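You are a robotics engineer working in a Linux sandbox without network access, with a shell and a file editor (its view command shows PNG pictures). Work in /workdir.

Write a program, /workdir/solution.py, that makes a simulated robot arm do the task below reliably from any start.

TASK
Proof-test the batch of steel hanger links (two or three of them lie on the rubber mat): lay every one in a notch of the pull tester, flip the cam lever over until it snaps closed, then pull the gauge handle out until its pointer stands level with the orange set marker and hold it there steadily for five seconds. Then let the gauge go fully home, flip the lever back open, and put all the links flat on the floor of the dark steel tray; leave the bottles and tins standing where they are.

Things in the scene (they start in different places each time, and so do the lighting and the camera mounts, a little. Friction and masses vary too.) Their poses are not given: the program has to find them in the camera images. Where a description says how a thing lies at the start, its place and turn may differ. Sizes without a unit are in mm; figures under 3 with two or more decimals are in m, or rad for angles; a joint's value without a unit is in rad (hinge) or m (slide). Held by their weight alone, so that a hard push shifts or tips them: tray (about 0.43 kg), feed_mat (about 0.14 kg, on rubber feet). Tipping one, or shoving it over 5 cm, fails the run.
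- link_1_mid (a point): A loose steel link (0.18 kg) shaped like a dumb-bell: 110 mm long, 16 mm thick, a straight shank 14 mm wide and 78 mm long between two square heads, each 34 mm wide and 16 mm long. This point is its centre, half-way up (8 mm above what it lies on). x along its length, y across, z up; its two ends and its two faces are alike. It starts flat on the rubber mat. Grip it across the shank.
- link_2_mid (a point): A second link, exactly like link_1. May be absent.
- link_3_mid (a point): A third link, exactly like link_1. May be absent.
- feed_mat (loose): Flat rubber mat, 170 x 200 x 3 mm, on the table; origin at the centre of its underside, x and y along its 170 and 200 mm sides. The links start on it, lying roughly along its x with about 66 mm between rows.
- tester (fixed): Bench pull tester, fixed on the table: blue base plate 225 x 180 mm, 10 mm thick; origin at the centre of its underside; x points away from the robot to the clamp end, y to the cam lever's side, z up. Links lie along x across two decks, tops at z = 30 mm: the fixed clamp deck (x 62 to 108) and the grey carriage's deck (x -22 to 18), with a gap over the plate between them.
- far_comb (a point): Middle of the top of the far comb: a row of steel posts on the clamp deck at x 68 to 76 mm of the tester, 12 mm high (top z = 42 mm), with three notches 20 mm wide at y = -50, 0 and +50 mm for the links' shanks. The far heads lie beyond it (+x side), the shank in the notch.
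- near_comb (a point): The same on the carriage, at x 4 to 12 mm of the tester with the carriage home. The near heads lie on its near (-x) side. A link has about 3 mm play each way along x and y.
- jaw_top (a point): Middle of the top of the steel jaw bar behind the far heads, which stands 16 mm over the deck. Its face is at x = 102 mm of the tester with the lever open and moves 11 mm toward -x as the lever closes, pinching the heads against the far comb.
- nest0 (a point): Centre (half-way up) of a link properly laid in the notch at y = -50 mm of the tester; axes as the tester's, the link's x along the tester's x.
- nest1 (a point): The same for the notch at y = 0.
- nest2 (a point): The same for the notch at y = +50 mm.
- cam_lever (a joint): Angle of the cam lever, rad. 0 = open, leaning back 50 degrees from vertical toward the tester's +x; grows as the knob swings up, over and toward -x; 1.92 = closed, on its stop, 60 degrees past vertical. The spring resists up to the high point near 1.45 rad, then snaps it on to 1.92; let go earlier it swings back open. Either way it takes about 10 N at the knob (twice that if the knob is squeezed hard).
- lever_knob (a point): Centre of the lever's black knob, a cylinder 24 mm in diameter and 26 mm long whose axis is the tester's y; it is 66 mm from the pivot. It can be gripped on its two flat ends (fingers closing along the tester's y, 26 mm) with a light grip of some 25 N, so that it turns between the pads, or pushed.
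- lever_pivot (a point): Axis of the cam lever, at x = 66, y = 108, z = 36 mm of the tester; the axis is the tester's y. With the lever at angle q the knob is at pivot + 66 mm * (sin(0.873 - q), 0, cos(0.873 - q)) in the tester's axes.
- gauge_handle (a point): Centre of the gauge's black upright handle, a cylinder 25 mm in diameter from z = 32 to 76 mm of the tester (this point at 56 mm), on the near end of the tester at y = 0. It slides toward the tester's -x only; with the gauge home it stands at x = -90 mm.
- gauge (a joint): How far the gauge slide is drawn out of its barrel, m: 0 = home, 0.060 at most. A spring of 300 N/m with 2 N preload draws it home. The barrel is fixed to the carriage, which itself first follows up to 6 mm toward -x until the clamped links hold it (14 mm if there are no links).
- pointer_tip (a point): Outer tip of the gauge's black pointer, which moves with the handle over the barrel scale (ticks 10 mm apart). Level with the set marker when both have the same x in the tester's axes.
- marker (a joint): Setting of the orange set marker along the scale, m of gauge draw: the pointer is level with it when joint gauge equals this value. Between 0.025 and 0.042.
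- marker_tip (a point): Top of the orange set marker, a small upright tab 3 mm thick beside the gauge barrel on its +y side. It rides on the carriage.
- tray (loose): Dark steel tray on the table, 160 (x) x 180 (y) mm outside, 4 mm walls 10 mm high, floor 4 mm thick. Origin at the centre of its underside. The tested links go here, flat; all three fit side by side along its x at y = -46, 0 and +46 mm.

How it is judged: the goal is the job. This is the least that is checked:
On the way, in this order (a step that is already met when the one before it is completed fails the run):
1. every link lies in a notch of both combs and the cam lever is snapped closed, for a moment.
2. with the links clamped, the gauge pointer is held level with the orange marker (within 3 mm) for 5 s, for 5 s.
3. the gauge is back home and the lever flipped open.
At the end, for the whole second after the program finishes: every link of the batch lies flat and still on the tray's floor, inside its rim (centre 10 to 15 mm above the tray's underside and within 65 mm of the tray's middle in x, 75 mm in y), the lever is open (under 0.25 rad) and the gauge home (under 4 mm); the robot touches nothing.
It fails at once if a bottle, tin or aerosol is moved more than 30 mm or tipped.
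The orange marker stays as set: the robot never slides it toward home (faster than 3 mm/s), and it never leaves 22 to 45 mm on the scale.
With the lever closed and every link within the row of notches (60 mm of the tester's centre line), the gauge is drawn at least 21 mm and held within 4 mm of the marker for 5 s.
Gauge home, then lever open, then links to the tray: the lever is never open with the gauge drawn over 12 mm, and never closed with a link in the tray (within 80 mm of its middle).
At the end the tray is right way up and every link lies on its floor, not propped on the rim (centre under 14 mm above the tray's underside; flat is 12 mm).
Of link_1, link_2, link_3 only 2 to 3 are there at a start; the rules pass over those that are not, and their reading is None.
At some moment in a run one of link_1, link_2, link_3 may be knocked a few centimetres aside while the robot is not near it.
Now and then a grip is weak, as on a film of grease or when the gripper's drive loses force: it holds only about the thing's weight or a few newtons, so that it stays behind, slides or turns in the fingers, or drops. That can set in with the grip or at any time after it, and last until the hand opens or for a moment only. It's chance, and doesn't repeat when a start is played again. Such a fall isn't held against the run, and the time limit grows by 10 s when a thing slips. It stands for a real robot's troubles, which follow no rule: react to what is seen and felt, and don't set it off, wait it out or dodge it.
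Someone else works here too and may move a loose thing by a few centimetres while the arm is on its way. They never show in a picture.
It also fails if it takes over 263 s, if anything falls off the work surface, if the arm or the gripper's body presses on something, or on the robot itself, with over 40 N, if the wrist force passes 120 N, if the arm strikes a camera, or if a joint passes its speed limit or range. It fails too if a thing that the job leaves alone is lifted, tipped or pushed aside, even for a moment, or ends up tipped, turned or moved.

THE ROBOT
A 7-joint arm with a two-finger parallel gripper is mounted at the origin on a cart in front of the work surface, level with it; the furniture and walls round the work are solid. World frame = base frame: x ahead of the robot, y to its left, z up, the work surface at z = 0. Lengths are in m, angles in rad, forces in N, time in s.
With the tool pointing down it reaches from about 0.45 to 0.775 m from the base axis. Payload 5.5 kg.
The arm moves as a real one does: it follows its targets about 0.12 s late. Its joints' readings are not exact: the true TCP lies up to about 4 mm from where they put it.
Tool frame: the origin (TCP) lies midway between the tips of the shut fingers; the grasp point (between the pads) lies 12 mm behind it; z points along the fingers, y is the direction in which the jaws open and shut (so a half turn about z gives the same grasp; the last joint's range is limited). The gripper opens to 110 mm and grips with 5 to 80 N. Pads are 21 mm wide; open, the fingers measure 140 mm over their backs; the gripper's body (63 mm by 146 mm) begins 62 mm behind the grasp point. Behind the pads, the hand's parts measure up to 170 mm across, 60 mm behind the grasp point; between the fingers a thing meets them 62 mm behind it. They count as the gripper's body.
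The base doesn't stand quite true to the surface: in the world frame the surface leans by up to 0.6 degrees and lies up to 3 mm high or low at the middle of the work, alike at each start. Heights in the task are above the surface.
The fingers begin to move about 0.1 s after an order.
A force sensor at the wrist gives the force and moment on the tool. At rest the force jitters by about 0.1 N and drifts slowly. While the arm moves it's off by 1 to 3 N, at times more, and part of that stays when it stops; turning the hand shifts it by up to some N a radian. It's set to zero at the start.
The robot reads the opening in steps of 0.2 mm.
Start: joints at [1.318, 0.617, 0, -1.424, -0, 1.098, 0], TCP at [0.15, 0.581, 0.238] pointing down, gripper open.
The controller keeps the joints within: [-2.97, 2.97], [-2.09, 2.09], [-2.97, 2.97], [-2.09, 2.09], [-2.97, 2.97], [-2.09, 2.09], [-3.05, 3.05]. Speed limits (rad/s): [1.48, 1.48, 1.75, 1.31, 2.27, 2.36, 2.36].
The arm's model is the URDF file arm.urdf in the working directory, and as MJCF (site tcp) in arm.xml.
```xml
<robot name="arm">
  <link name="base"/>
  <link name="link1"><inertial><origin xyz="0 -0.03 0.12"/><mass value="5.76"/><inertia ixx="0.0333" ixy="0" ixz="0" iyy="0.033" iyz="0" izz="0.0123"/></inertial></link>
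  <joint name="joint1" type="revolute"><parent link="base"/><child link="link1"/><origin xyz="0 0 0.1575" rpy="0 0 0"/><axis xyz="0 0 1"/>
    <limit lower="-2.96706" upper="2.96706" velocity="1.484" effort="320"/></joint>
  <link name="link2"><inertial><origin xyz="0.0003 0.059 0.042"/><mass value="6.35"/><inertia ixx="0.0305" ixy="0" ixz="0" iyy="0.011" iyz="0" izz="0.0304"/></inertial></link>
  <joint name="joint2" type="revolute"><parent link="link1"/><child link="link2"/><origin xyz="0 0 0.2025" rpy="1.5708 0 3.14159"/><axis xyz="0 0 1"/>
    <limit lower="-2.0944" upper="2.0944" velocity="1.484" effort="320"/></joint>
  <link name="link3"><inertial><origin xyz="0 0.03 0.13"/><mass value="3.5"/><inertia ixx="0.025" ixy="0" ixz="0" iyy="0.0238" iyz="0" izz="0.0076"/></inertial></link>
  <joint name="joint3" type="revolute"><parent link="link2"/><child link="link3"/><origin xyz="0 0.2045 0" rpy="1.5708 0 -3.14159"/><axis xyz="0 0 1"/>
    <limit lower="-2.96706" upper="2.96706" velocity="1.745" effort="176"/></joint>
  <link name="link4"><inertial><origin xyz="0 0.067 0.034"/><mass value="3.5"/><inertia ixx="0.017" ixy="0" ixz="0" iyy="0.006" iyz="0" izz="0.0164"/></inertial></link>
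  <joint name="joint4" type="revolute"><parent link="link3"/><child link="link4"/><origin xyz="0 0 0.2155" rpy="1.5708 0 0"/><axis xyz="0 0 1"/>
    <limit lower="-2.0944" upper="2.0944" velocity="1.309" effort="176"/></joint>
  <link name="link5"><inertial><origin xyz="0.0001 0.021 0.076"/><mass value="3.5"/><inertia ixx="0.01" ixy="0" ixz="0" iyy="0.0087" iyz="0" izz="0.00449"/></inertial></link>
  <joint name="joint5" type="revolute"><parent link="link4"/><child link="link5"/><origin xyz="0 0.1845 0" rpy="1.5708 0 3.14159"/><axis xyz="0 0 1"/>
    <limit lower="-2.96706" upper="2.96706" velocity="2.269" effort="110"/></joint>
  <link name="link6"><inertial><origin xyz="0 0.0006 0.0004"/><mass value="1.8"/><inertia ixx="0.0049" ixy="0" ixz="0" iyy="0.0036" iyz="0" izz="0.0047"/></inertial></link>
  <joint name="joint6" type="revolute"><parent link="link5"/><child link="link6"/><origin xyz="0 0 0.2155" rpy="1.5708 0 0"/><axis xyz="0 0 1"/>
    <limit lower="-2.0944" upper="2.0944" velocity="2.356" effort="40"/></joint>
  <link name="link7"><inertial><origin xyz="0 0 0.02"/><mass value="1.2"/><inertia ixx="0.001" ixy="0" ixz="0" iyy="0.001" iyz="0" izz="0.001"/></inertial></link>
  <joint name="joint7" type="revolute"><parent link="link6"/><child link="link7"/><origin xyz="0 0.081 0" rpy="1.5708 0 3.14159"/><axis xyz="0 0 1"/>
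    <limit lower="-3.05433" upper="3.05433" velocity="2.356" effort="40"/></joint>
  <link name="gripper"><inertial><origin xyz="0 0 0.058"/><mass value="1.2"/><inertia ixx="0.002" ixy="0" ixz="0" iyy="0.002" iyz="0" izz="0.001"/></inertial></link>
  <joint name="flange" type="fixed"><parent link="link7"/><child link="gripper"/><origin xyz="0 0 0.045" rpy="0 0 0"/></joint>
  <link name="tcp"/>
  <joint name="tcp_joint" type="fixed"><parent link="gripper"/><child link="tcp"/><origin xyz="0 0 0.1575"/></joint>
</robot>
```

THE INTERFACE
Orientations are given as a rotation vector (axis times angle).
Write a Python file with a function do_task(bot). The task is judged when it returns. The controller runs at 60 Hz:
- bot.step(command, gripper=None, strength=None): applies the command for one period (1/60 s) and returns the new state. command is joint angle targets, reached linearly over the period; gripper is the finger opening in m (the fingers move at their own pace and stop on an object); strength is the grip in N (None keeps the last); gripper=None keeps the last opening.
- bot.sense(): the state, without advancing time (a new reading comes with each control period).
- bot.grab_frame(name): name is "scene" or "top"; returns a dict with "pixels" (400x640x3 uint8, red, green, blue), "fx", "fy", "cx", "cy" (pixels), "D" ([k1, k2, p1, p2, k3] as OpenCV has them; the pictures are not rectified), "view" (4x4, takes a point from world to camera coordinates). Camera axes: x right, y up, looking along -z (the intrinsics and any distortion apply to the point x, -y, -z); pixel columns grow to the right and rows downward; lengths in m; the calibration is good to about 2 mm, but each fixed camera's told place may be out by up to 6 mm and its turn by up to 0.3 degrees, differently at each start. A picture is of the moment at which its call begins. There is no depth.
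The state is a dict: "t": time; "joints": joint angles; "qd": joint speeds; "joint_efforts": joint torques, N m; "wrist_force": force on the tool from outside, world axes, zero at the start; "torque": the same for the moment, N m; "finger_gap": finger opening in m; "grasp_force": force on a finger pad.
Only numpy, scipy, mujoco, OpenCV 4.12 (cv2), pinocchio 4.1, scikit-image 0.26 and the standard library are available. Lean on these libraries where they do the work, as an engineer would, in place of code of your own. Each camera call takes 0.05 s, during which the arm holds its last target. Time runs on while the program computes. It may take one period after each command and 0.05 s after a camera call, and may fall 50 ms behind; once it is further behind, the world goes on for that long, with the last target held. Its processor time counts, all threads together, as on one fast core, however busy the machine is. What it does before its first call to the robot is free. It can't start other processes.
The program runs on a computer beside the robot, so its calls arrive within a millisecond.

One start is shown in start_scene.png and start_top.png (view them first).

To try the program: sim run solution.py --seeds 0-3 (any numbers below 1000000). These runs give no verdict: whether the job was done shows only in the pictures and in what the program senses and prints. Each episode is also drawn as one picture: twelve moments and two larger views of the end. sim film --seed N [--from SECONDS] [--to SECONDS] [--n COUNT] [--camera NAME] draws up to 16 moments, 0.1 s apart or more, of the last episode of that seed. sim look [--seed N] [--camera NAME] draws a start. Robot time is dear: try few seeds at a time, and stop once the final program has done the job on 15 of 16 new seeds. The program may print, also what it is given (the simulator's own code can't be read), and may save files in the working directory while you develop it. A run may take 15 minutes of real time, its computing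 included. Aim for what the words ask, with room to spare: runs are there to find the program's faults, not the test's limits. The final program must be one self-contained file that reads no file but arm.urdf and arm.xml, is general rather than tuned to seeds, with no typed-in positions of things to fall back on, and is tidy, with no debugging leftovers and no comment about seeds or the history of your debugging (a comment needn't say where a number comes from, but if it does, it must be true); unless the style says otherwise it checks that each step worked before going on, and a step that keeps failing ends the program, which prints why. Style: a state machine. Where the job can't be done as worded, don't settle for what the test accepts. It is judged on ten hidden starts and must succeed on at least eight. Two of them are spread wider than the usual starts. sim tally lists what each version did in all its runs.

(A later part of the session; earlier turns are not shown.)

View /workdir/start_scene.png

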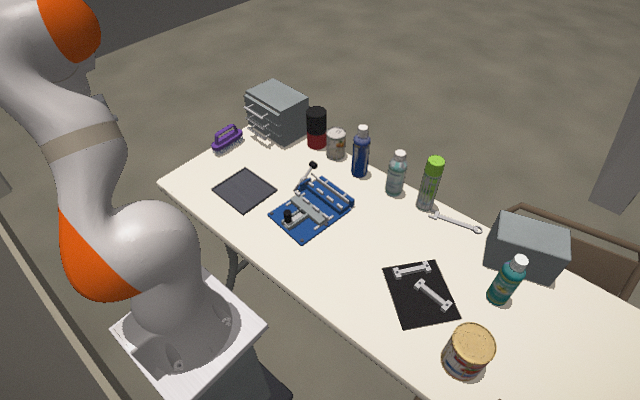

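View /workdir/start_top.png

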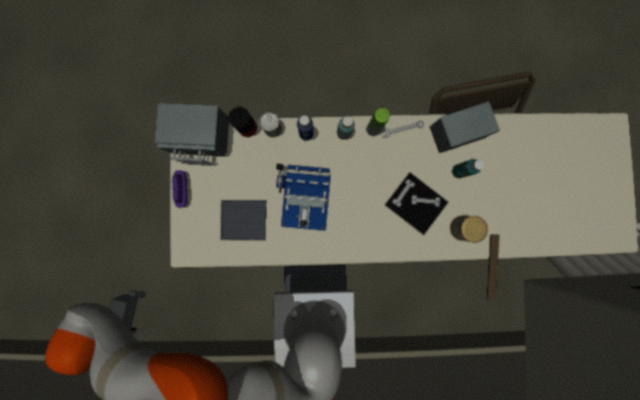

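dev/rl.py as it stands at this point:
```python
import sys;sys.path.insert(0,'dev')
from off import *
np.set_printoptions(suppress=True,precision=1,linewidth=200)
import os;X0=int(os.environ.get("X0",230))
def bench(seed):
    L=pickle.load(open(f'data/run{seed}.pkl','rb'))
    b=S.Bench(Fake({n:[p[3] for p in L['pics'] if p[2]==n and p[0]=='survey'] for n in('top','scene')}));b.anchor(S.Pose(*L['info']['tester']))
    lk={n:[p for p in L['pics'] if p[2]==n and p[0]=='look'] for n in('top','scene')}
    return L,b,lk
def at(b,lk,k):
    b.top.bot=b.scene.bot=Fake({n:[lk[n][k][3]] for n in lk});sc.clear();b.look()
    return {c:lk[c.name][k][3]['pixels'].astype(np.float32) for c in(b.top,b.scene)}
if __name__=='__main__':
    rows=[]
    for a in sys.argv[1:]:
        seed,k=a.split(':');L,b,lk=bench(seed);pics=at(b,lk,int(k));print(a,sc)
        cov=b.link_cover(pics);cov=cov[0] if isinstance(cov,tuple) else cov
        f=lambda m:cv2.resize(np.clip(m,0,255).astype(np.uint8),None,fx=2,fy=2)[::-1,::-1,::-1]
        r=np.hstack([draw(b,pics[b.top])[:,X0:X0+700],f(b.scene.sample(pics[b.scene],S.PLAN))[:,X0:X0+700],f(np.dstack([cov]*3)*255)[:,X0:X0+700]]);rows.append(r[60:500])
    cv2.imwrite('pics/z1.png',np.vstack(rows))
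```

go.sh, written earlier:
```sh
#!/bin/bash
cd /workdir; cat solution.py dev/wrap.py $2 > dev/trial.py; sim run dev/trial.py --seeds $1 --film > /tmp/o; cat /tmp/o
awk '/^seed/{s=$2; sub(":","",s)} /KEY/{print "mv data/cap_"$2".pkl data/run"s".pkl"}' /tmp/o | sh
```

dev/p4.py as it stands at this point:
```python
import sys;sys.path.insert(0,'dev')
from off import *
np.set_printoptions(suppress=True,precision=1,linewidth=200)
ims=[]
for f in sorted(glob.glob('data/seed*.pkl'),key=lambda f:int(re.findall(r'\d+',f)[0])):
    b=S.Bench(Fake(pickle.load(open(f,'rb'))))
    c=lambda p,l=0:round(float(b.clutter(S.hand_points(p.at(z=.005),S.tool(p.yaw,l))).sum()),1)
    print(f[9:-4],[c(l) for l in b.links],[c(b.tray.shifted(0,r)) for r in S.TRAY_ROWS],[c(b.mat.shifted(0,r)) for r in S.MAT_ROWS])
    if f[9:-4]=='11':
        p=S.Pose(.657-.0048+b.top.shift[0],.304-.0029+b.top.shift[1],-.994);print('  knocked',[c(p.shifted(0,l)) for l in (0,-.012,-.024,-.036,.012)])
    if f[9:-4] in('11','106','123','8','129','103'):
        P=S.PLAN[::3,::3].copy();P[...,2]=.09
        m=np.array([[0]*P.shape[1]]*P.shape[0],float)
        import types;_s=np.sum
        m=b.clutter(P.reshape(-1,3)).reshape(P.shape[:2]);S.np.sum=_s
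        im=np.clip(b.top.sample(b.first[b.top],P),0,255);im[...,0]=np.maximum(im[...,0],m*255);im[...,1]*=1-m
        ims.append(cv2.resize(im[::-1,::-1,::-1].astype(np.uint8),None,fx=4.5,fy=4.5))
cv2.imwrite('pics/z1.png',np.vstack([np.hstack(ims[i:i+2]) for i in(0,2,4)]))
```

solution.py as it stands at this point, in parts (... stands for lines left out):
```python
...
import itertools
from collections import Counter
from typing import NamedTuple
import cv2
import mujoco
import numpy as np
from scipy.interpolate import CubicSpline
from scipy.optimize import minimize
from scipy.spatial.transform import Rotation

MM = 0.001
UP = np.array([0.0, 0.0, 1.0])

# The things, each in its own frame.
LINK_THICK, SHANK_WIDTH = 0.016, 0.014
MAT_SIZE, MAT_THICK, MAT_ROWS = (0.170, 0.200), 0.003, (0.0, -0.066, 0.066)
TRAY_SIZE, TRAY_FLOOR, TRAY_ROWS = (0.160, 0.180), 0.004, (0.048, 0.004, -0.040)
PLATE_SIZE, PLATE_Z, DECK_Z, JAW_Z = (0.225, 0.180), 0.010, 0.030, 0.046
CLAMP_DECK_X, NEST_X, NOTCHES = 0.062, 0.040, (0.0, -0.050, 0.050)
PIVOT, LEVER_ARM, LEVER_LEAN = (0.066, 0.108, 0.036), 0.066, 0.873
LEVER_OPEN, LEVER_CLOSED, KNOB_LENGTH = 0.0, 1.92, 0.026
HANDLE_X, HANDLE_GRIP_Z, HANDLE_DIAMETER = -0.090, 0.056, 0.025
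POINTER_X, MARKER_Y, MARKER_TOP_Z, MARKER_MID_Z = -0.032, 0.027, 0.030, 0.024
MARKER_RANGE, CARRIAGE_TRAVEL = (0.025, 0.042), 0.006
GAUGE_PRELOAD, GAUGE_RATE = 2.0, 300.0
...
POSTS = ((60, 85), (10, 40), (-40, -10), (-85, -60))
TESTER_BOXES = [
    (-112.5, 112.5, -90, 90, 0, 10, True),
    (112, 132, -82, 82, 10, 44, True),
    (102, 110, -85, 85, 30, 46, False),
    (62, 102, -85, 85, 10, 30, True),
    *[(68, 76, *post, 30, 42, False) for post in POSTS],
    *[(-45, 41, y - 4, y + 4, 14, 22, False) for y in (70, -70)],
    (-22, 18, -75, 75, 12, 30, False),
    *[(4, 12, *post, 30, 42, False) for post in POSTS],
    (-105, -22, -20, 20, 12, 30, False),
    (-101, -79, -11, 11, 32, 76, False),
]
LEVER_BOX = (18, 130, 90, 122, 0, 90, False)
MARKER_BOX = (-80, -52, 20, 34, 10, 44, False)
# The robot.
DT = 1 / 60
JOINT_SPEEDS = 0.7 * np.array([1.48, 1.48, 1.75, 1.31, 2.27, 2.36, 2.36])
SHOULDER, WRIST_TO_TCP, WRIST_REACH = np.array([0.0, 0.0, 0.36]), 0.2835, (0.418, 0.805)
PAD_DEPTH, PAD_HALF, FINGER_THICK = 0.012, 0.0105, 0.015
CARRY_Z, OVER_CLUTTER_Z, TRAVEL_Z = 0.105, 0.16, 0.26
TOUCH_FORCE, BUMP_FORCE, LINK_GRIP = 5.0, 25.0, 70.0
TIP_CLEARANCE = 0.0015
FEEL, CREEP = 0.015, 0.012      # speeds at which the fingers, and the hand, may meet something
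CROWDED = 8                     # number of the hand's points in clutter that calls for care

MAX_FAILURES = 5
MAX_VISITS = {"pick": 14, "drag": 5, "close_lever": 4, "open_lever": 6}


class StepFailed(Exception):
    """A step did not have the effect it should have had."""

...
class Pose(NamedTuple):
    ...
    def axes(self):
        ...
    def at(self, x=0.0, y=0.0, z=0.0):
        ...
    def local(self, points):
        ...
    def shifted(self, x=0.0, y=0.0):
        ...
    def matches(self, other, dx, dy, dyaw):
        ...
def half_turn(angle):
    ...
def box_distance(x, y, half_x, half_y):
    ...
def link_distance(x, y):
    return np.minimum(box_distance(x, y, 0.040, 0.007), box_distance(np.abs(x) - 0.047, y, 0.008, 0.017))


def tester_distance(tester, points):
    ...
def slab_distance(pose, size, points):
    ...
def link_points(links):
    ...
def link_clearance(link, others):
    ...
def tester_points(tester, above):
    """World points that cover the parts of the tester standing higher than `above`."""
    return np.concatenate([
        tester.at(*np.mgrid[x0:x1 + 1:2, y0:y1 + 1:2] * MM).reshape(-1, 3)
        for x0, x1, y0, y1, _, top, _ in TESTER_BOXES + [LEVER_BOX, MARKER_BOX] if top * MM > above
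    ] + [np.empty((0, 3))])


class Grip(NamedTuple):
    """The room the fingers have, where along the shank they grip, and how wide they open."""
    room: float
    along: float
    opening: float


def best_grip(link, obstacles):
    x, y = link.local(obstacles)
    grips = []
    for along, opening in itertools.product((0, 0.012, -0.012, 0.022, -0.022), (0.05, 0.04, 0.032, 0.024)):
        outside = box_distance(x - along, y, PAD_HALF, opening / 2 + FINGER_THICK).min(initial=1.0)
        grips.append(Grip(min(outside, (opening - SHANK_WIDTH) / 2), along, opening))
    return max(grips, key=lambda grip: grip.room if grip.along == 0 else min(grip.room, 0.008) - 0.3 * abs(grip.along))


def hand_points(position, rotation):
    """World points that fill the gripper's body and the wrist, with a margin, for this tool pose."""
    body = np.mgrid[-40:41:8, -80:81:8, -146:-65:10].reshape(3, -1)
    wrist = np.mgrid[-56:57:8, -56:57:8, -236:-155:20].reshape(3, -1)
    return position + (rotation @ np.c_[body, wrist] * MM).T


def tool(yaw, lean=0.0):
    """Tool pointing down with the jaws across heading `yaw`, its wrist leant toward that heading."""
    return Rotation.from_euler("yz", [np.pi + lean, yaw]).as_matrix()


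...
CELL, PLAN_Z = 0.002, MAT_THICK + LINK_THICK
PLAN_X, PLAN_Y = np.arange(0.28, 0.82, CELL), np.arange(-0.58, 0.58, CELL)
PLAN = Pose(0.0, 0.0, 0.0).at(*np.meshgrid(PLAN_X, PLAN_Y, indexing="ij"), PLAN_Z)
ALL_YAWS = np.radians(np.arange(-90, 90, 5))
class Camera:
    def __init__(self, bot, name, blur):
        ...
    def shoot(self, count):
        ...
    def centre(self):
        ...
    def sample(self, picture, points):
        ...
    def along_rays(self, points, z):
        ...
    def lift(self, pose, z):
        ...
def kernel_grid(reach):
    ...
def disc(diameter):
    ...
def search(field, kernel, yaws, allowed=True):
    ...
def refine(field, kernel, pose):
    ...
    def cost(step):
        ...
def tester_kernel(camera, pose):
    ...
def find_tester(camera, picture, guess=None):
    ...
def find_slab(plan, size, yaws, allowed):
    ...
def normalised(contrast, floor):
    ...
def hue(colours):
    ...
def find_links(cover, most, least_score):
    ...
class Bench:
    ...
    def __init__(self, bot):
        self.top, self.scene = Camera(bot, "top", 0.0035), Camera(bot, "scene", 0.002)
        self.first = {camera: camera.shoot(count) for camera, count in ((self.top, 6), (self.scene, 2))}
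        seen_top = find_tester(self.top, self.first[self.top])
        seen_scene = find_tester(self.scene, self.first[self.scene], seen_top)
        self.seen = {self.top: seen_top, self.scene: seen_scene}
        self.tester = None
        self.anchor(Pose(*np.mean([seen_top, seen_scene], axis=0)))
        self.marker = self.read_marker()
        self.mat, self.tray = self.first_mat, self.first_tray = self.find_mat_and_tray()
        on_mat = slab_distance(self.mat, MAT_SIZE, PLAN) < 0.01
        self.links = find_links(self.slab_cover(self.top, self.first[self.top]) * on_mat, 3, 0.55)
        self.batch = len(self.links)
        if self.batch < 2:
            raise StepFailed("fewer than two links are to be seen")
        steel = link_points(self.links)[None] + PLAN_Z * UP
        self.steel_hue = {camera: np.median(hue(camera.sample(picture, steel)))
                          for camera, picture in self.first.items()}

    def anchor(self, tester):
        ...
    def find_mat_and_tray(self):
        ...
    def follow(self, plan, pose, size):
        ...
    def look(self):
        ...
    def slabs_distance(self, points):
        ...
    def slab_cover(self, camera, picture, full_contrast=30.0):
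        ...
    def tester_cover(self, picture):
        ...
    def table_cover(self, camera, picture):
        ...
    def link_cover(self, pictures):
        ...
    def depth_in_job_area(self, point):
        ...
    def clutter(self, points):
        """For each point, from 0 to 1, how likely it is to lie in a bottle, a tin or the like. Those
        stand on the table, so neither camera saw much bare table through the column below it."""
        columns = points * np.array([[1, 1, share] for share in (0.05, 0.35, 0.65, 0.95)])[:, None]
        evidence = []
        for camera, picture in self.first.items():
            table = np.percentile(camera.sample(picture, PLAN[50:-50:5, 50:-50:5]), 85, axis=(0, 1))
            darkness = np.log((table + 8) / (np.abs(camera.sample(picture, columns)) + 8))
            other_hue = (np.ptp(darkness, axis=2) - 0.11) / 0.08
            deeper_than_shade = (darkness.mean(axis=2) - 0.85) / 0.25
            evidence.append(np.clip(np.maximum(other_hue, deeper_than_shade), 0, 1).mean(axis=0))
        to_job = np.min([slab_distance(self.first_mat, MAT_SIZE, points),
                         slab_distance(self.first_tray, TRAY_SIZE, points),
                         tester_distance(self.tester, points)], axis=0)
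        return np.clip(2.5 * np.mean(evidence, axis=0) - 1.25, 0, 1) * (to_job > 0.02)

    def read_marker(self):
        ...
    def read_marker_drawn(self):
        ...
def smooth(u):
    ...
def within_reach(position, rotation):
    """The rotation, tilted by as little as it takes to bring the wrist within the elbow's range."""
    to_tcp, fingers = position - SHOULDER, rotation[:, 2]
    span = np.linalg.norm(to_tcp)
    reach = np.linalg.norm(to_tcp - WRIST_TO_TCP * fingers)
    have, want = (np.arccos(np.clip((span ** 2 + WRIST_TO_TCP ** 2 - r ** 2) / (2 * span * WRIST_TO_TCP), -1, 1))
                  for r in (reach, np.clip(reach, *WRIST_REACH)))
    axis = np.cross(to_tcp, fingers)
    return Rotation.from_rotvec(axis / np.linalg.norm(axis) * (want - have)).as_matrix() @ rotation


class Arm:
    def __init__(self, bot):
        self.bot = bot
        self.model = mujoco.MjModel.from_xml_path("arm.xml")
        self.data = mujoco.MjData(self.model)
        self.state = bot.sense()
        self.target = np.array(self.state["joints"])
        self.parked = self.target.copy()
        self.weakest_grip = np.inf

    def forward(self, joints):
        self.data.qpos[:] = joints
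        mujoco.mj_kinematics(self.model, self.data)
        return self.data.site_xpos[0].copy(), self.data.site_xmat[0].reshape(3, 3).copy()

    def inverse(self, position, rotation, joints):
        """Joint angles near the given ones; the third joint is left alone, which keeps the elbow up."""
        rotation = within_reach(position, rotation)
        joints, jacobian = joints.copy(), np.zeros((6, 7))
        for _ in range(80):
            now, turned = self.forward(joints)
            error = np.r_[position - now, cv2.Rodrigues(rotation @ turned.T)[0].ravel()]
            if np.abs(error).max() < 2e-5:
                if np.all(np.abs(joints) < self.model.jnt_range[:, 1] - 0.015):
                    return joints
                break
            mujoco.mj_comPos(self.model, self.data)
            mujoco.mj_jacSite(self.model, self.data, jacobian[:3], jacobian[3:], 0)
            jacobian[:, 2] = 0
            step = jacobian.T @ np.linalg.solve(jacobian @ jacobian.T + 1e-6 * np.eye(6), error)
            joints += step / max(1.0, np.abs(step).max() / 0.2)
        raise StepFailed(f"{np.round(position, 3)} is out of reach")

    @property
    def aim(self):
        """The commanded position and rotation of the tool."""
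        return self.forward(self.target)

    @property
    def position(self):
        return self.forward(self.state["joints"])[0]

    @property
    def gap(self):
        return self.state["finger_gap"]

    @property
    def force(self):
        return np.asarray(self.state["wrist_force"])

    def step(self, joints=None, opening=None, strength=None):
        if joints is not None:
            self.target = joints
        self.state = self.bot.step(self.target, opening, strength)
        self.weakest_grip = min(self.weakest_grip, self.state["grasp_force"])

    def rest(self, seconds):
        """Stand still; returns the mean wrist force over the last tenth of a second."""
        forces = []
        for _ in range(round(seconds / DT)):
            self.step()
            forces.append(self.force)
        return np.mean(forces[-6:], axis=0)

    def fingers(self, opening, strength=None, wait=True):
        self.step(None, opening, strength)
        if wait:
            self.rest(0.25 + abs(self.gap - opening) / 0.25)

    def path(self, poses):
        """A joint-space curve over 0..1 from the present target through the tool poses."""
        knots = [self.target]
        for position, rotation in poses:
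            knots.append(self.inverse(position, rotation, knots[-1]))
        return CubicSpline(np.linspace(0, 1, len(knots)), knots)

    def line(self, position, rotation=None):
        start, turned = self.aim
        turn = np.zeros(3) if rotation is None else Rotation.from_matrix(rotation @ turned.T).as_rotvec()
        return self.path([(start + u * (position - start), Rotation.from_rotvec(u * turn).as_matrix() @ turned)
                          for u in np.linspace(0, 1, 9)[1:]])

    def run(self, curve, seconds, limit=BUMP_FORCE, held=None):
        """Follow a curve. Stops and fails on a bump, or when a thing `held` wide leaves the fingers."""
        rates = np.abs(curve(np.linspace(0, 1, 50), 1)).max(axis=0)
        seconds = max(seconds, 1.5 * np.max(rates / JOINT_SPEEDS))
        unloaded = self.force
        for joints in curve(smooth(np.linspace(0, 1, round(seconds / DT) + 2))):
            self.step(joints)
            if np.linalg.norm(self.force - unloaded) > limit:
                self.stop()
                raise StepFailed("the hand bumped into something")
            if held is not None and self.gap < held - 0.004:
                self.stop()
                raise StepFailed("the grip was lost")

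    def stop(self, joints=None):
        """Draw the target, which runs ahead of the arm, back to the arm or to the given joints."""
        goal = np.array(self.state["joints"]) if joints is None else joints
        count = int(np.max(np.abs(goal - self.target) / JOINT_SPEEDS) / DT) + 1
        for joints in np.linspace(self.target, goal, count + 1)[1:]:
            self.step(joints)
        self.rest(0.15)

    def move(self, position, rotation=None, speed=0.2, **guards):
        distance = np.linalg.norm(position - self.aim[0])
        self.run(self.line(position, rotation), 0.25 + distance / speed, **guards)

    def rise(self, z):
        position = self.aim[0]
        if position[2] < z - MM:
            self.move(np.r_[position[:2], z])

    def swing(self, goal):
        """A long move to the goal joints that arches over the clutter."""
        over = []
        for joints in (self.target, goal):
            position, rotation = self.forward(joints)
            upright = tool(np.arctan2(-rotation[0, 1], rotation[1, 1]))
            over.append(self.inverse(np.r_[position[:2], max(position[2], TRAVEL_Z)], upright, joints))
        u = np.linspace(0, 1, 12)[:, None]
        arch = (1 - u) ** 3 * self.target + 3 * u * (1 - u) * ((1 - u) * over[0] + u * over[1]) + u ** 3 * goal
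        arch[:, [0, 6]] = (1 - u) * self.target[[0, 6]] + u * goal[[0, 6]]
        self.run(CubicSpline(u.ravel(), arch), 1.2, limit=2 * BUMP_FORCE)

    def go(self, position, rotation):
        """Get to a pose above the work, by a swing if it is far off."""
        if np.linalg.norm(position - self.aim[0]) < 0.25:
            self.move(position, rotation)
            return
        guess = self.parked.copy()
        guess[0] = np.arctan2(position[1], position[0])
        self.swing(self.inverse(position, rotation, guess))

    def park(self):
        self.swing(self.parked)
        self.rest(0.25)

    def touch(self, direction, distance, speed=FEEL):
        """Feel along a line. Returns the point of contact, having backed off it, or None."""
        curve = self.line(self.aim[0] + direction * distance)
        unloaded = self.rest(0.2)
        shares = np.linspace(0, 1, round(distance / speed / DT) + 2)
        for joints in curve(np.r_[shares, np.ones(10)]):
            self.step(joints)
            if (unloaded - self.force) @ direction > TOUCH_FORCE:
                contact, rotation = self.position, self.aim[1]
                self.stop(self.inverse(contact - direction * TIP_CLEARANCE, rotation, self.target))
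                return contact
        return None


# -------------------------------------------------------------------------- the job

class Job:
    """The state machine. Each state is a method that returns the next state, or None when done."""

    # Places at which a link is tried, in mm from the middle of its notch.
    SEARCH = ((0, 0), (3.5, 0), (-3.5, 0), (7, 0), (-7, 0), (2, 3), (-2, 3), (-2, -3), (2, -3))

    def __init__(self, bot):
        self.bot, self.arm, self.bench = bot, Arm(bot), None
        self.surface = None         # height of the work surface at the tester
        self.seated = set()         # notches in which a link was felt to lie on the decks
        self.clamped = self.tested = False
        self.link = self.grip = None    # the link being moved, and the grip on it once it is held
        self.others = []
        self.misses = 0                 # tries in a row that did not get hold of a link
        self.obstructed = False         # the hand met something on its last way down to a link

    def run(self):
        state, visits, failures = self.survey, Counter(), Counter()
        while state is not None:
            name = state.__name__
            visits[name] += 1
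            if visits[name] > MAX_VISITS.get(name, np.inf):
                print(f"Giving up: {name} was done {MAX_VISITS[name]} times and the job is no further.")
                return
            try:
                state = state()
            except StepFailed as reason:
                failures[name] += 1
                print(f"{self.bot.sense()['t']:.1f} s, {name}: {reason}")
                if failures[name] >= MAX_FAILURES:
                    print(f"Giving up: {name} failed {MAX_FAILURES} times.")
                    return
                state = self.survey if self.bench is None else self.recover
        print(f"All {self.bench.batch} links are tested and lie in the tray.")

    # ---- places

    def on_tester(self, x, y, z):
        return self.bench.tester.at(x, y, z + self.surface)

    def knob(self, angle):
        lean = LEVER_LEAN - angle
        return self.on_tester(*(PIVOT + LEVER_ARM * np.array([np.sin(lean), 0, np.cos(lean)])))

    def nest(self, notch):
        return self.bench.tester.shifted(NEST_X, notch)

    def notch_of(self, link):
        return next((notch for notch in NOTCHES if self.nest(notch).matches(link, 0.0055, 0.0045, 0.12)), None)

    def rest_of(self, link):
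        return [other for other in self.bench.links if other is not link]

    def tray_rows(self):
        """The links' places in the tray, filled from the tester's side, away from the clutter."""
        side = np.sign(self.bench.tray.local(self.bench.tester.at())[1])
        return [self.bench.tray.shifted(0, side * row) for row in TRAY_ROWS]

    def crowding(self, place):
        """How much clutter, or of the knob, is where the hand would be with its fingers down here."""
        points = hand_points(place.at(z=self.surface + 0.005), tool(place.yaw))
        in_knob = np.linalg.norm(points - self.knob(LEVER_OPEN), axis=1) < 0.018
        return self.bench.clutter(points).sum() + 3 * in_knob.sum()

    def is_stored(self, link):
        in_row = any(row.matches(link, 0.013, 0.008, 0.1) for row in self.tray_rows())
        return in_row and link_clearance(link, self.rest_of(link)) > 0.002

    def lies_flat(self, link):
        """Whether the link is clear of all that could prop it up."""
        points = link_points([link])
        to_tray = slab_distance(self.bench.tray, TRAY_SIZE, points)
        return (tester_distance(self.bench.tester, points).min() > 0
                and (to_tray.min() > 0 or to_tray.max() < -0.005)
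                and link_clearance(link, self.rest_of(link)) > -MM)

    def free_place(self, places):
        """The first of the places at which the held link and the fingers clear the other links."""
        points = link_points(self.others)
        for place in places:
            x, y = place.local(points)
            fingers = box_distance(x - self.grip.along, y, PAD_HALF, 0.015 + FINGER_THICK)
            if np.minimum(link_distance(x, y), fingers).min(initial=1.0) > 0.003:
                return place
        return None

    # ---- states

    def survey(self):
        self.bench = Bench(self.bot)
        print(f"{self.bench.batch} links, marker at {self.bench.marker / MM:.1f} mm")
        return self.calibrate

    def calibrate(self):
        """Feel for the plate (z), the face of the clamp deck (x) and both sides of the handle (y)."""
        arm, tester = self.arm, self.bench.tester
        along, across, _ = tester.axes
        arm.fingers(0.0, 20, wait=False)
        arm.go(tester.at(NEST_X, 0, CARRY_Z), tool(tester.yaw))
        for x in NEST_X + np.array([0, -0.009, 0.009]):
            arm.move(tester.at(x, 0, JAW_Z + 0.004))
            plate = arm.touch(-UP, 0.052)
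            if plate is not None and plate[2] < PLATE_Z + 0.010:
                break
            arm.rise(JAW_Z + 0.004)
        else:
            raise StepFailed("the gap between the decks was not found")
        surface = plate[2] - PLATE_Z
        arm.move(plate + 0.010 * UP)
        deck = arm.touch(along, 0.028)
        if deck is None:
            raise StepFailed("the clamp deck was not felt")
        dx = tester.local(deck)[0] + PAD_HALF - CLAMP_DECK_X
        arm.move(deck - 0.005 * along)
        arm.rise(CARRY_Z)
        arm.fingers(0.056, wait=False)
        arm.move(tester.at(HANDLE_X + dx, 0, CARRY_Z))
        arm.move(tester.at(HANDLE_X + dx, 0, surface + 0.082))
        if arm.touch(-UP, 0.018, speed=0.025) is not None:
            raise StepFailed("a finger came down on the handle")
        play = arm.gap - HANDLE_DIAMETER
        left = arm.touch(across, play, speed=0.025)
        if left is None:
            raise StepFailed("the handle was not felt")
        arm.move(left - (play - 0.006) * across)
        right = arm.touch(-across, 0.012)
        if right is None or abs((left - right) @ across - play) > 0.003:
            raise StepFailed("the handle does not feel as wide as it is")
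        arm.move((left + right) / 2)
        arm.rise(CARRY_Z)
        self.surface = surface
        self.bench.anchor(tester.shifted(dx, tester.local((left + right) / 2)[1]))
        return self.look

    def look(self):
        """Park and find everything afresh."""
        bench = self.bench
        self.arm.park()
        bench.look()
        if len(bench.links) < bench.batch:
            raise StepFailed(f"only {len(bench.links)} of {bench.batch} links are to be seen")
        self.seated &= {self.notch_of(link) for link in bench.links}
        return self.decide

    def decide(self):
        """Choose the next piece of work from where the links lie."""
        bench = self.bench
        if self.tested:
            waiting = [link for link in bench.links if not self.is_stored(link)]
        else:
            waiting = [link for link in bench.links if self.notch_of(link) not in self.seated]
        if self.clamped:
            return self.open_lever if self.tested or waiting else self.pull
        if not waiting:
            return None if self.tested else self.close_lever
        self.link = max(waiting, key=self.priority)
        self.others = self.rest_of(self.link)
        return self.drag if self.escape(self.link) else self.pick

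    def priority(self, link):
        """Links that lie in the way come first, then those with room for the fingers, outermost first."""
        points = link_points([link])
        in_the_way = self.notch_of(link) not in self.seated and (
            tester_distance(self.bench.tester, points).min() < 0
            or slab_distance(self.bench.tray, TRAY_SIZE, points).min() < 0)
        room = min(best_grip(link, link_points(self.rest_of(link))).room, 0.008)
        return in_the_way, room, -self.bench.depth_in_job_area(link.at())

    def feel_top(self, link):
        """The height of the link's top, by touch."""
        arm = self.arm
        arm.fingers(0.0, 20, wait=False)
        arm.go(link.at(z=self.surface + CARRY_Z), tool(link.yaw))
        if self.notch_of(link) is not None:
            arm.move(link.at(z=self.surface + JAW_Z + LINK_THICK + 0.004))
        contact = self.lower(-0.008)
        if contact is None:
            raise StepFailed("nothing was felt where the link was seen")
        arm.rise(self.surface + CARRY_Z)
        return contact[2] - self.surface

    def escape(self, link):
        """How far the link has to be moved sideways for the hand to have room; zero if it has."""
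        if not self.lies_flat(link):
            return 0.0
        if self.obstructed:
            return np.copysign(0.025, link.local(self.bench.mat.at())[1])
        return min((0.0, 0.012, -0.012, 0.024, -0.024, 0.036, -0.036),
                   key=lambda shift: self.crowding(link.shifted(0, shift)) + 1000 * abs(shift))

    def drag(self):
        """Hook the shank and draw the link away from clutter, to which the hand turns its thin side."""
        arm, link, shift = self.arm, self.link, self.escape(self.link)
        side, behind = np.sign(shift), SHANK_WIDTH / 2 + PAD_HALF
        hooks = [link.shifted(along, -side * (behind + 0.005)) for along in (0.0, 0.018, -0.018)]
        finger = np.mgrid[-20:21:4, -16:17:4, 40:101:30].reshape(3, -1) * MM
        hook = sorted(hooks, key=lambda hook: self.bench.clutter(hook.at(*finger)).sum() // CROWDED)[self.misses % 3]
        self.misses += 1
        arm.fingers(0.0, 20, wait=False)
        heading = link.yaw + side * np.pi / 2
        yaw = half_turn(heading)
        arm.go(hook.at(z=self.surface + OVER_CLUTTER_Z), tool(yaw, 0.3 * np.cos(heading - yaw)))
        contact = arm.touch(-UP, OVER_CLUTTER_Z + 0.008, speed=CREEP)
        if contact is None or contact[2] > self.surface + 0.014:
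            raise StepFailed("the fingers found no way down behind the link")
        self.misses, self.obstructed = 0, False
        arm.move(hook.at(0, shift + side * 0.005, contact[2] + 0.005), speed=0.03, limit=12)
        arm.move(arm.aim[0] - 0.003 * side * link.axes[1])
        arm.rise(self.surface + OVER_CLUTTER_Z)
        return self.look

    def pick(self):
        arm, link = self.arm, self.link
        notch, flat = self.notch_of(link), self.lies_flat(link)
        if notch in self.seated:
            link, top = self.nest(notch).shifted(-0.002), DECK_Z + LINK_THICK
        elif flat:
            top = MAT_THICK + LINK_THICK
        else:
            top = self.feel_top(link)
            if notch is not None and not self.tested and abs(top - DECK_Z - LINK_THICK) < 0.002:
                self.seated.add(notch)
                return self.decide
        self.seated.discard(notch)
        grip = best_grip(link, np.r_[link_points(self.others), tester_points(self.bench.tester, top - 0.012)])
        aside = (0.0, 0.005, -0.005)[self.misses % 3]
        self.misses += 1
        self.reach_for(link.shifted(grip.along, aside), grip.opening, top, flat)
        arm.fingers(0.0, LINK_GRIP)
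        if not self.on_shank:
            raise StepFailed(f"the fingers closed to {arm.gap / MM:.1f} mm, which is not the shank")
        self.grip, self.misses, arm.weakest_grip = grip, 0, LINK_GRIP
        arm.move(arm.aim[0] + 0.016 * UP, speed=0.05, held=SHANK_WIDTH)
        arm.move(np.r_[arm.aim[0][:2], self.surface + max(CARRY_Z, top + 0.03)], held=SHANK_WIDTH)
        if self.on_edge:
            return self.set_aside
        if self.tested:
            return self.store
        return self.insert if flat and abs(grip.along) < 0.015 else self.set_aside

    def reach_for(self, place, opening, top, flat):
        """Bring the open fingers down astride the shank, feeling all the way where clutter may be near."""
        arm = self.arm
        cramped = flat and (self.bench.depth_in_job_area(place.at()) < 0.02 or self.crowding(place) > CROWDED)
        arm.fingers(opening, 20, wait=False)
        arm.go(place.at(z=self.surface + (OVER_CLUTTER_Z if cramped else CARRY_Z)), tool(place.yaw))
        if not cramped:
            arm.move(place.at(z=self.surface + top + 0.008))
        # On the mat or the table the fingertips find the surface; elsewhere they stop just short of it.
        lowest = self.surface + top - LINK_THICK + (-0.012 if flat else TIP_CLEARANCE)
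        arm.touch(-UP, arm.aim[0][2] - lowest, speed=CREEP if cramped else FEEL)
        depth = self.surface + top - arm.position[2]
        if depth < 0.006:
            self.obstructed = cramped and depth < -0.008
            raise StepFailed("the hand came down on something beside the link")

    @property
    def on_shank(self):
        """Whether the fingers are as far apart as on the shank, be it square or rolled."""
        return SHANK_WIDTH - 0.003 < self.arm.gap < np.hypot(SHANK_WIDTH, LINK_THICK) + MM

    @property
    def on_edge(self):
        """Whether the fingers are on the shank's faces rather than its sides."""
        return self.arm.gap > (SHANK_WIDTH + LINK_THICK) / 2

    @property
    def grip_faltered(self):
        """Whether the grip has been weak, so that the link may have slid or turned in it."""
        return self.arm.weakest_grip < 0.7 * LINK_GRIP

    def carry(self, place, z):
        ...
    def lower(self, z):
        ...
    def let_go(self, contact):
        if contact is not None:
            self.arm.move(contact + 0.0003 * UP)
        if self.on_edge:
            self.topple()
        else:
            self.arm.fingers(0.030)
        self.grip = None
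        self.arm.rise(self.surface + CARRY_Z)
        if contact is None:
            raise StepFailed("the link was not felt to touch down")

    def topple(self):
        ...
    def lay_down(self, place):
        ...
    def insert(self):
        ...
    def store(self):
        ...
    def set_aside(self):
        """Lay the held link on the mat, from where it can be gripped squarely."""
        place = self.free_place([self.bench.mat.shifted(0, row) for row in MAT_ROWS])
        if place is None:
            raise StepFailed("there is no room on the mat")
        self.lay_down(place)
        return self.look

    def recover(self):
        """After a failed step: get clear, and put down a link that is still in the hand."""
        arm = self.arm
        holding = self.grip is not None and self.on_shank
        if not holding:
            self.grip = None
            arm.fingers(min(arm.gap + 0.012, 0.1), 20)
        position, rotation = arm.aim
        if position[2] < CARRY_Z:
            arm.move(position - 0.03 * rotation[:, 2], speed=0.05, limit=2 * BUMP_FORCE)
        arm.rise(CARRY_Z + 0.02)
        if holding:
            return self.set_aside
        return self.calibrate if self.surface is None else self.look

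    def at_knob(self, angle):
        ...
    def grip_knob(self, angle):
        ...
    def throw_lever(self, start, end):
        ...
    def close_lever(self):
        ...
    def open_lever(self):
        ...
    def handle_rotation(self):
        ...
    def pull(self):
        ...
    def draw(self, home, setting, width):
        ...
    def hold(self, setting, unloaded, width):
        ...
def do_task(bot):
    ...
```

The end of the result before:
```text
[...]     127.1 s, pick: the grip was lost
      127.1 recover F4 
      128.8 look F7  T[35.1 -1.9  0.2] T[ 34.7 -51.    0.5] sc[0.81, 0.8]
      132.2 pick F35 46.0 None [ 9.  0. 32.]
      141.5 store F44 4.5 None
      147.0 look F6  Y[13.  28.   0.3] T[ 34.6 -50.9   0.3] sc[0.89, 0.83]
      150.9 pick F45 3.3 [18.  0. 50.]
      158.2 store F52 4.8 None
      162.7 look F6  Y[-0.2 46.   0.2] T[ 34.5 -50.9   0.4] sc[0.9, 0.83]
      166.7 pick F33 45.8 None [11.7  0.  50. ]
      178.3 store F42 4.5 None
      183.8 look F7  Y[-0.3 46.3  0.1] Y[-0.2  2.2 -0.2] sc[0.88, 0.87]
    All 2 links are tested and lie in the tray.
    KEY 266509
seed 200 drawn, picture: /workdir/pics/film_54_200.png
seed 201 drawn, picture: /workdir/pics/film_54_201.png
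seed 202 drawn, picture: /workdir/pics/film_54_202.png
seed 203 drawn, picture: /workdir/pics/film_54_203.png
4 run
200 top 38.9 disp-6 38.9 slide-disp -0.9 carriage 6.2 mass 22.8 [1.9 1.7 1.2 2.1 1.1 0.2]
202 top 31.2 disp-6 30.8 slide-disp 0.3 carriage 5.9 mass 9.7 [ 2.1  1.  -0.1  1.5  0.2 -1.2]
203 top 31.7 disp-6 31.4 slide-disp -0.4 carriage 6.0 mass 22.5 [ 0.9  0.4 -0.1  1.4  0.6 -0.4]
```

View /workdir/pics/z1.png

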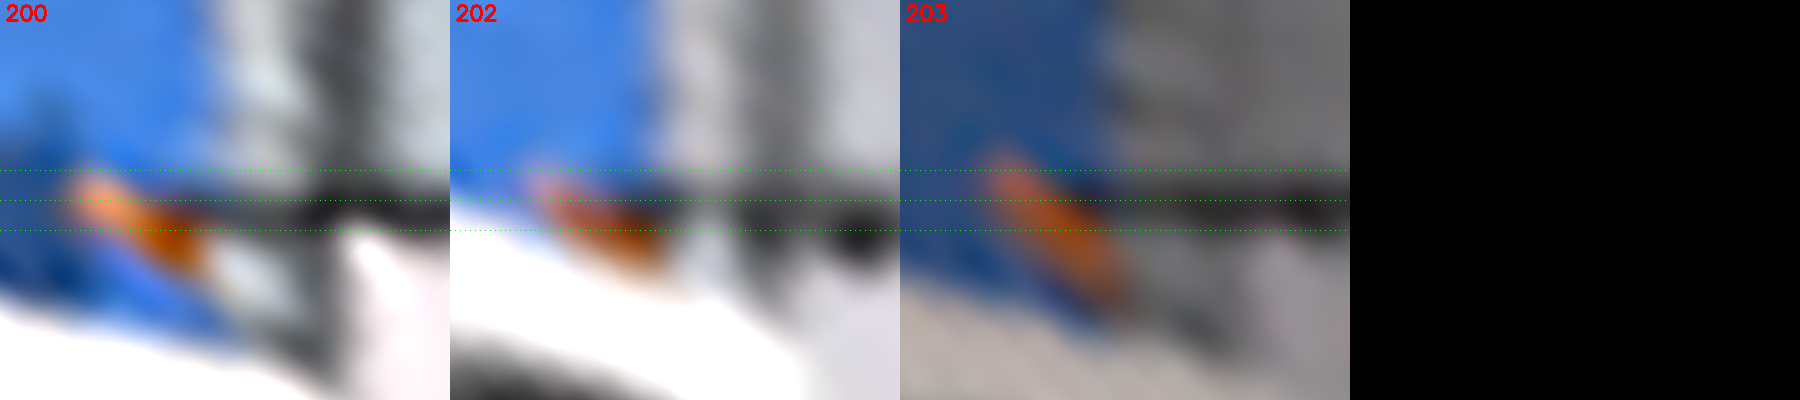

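```bash
cd /workdir; python - <<'E'
exec(open('dev/ed.py').read())
rep("LINK_THICK, SHANK_WIDTH = 0.016, 0.014","LINK_THICK, SHANK_WIDTH, HEAD_WIDTH, HEAD_X = 0.016, 0.014, 0.034, 0.047")
rep("MAT_SIZE, MAT_THICK, MAT_ROWS = (0.170, 0.200), 0.003, (0.0, -0.066, 0.066)","MAT_SIZE, MAT_THICK = (0.170, 0.200), 0.003")
rep("    return np.minimum(box_distance(x, y, 0.040, 0.007), box_distance(np.abs(x) - 0.047, y, 0.008, 0.017))",
"    return np.minimum(box_distance(x, y, HEAD_X, SHANK_WIDTH / 2),\n                      box_distance(np.abs(x) - HEAD_X, y, 0.008, HEAD_WIDTH / 2))")
between("class Grip(","def hand_points",'''class Grip(NamedTuple):
    """How good a grip is, where along the link it is, the link's width there, and the fingers' opening."""
    merit: float
    along: float
    width: float
    opening: float


def ranked_grips(link, obstacles):
    """Grips, best first: the middle of the shank if the fingers have room there, a head as a last resort."""
    x, y = link.local(obstacles)
    grips = []
    for along in (0.0, 0.012, -0.012, 0.022, -0.022, HEAD_X, -HEAD_X):
        width = HEAD_WIDTH if abs(along) == HEAD_X else SHANK_WIDTH
        room, opening = max(
            (min(play, box_distance(x - along, y, PAD_HALF, width / 2 + play + FINGER_THICK).min(initial=1.0)),
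             width + 2 * play) for play in (0.018, 0.013, 0.009, 0.005))
        grips.append(Grip(min(room, 0.008) - min(0.3 * abs(along), 0.007), along, width, opening))
    return sorted(grips, reverse=True)


''')
rep('''        room = min(best_grip(link, link_points(self.rest_of(link))).room, 0.008)
        return in_the_way, room, -self''','''        grip = ranked_grips(link, link_points(self.rest_of(link)))[0]
        return in_the_way, grip.merit, -self''')
between("        grip = best_grip(link, np.r_","        self.misses += 1\n        self.reach_for",'''        rank, aside = self.RETRIES[self.misses % len(self.RETRIES)]
        grip = ranked_grips(link, np.r_[link_points(self.others), tester_points(self.bench.tester, top - 0.012)])[rank]
''')
rep("link.shifted(grip.along, aside)","link.shifted(grip.along, aside * MM)")
rep('''(-2, -3), (2, -3))
''','''(-2, -3), (2, -3))
    # Tries in a row at gripping a link: the rank of the grip, and how far aside it is aimed, in mm.
    RETRIES = ((0, 0), (0, 0), (1, 0), (0, 5), (2, -5))
''')
rep('''        if not self.on_shank:
            raise StepFailed(f"the fingers closed to {arm.gap / MM:.1f} mm, which is not the shank")''','''        if not self.holds(grip):
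            raise StepFailed(f"the fingers closed to {arm.gap / MM:.1f} mm instead of {grip.width / MM:.0f} mm")''')
between("    @property\n    def on_shank","    @property\n    def grip_faltered",'''    def holds(self, grip):
        """Whether the fingers are as far apart as they are on the link, be it square or rolled."""
        return grip.width - 0.003 < self.arm.gap < np.hypot(grip.width, LINK_THICK) + MM

    @property
    def on_edge(self):
        """Whether the fingers are on the link's faces rather than its sides."""
        return abs(self.arm.gap - LINK_THICK) < (LINK_THICK - SHANK_WIDTH) / 2

''')
rep("self.grip is not None and self.on_shank","self.grip is not None and self.holds(self.grip)")
rep("self.arm.fingers(0.030)","self.arm.fingers(self.grip.width + 2 * RELEASE_PLAY)")
rep("TIP_CLEARANCE = 0.0015\n","TIP_CLEARANCE, RELEASE_PLAY = 0.0015, 0.008\n")
between("    def free_place(","    # ---- states",'''    def room_at(self, place):
        """How far the held link and the opening fingers would be from the other links at this place."""
        x, y = place.local(link_points(self.others))
        fingers = box_distance(x - self.grip.along, y, PAD_HALF, self.grip.width / 2 + RELEASE_PLAY + FINGER_THICK)
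        return np.minimum(link_distance(x, y), fingers).min(initial=1.0)

    def free_place(self, places):
        return next((place for place in places if self.room_at(place) > 0.003), None)

''')
rep('''        place = self.free_place([self.bench.mat.shifted(0, row) for row in MAT_ROWS])
        if place is None:
''','''        mat = self.bench.mat
        places = [mat.shifted(0, y) for y in np.linspace(-0.072, 0.072, 13)]
        place = max(places, key=lambda place: min(self.room_at(place), 0.02) - 0.1 * abs(mat.local(place.at())[1])
                    - MM * self.crowding(place))
        if self.room_at(place) < MM:
''')
rep("matches(link, 0.0055, 0.0045, 0.12)","matches(link, 0.007, 0.0045, 0.12)")
rep("MAX_FAILURES = 5","MAX_FAILURES = 7")
rep('''        on_mat = slab_distance''','''        grey = self.top.sample(self.first[self.top], PLAN).mean(axis=2)
        self.table_edge = PLAN_X[np.argmax(np.mean(grey > 0.6 * np.percentile(grey, 85), axis=1) > 0.3)]
        on_mat = slab_distance''')
rep("        return np.clip(2.5 * np.mean(evidence, axis=0) - 1.25, 0, 1) * (to_job > 0.02)\n","""        possible = (to_job > 0.02) & (points[:, 0] > self.table_edge + 0.02)
        return np.clip(2.5 * np.mean(evidence, axis=0) - 1.25, 0, 1) * possible
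""")
rep("Bring the open fingers down astride the shank","Bring the open fingers down astride the link")
save()
E
grep -n "best_grip\|on_shank\|MAT_ROWS" solution.py; awk 'length>120{print NR": "length}' solution.py; python - <<'E'
import sys;sys.path.insert(0,'dev')
from rl import *
for f in sorted(glob.glob('data/seed*.pkl')): print(round(S.Bench(Fake(pickle.load(open(f,'rb')))).table_edge,3),end=' ')
for seed,k in(('203',0),('201',-1)):
    L,b,lk=bench(seed);at(b,lk,k);j=S.Job.__new__(S.Job);j.bench=b;j.surface=0;j.obstructed=False
    print([(j.crowding(l),j.escape(l),np.array(S.ranked_grips(l,S.link_points(j.rest_of(l)))[0])*1000) for l in b.links])
E
dev/go.sh 201
```

```text
0.28 0.28 0.28 0.28 0.28 0.28 0.28 0.28 0.28 0.28 0.28 0.28 0.28 0.28 0.28 0.28 0.28 0.28 0.28 0.28 0.28 0.28 0.28 0.28 0.28 0.28 0.28 0.28 [(np.float64(0.0), 0.0, array([ 8.,  0., 14., 50.])), (np.float64(12.821048736572266), -0.012, array([ 8.,  0., 14., 50.]))]
[(np.float64(0.0), 0.0, array([ 1., 47., 34., 70.])), (np.float64(0.0), 0.0, array([  1., -47.,  34.,  70.])), (np.float64(0.0), 0.0, array([ 8.,  0., 14., 50.]))]
seed 201: ran (202.83 s, 12.88 s of it while the program computed)
  peaks (forces smoothed over 0.04 s; joint_speed as a share of its limit): {'wrist_N': 30.57, 'joint_speed': 0.69}; upsets: ['link_2 knocked at 10.1 s']
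  printed:
    3 links, marker at 41.8 mm
        0.0 survey F0 
        1.7 calibrate F45 shift [array([-3.1, -2.4]), array([-7.4,  0.3])] z 0.1 [0.547, -0.12, 0.026]
       15.7 look F7  M[-17.5  62.5  -4.1] M[ 18.6 -38.1  -5.1] M[-19.6 -63.7  -6.7] sc[0.89, 0.82, 0.88]
       19.4 pick F33 5.3 [ 8.  0. 14. 50.]
       25.0 insert F32 [39.9  0.  31.3]
       31.3 look F6  M[ 18.7 -38.2  -5. ] M[-19.8 -63.8  -6.7] T[41.1 -0.6  0.5] sc[0.81, 0.88, 0.79]
       35.0 pick F21 5.5 [  1. -47.  34.  70.]
       51.6 set_aside F30 7.2 None
       56.4 look F11  M[ 18.3 -38.9  -4.1] M[-0.  48.8 -0.9] T[41.  -0.7  0.3] sc[0.89, 0.88, 0.79]
       59.1 pick F31 5.3 [ 8.  0. 14. 50.]
       64.8 insert F29 [ 39.9 -50.   33.8] WEAK17x5
       71.1 look F7  M[ 18.3 -38.8  -4.2] T[40.9 -0.6  0.2] T[ 40.  -50.6   0.3] sc[0.89, 0.79, 0.76]
       74.9 pick F31 45.7 None
       80.2 pick F33 5.1 [ 8.  0. 14. 50.]
       85.8 insert F37 [39.9 50.  31.6]
       91.3 look F6  T[40.5 49.   1. ] T[40.9 -0.7  0.3] T[ 40.9 -50.7   0.6] sc[0.82, 0.79, 0.76]
       94.8 close_lever F22 
      103.1 look F7  T[41.5 -0.5  0.3] T[ 41.3 -50.7   0.8] T[41.6 49.   0.7] sc[0.75, 0.73, 0.72]
       marker top 41.8 scene 40.4
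    Held the gauge at 41.1 mm (14.0 N) for 6 s
      106.6 pull F16 [-88.9  -9.4  48.5]
      127.1 open_lever F16 
      134.4 look F7  T[39.1 -0.5  0.4] T[ 38.7 -50.9   1.5] T[38.6 49.1  1.2] sc[0.75, 0.75, 0.73]
      137.8 pick F7 None [ 8.  0. 14. 32.]
      144.0 store F46 4.8 None
      149.4 look F7  Y[-2.2 46.8  0.3] T[ 38.5 -50.9   1.5] T[38.7 49.1  0.9] sc[0.86, 0.75, 0.73]
      153.6 pick F7 None [ 8.  0. 14. 32.]
      159.8 store F40 4.3 None
      165.6 look F6  Y[-3.   2.7  0.2] Y[-2.  47.   0.2] T[ 38.8 -51.    2.1] sc[0.87, 0.86, 0.75]
      170.0 pick F7 None [ 8.  0. 14. 50.] WEAK5x33
    176.0 s, pick: the grip was lost
      176.0 recover F3 
      177.8 look F9  Y[-3.   2.7  0.3] Y[-2.1 46.8  0.3] T[ 38.4 -50.7   1. ] sc[0.87, 0.86, 0.76]
      181.8 pick F29 45.7 None [ 8.  0. 14. 50.]
      191.5 store F35 4.3 None
      197.1 look F6  Y[ -2.9 -41.3  -1.5] Y[-2.9  2.5  0.2] Y[-2.1 46.8  0.2] sc[0.87, 0.87, 0.86]
    All 3 links are tested and lie in the tray.
    KEY 467523
seed 201 drawn, picture: /workdir/pics/film_55_201.png
1 run
```

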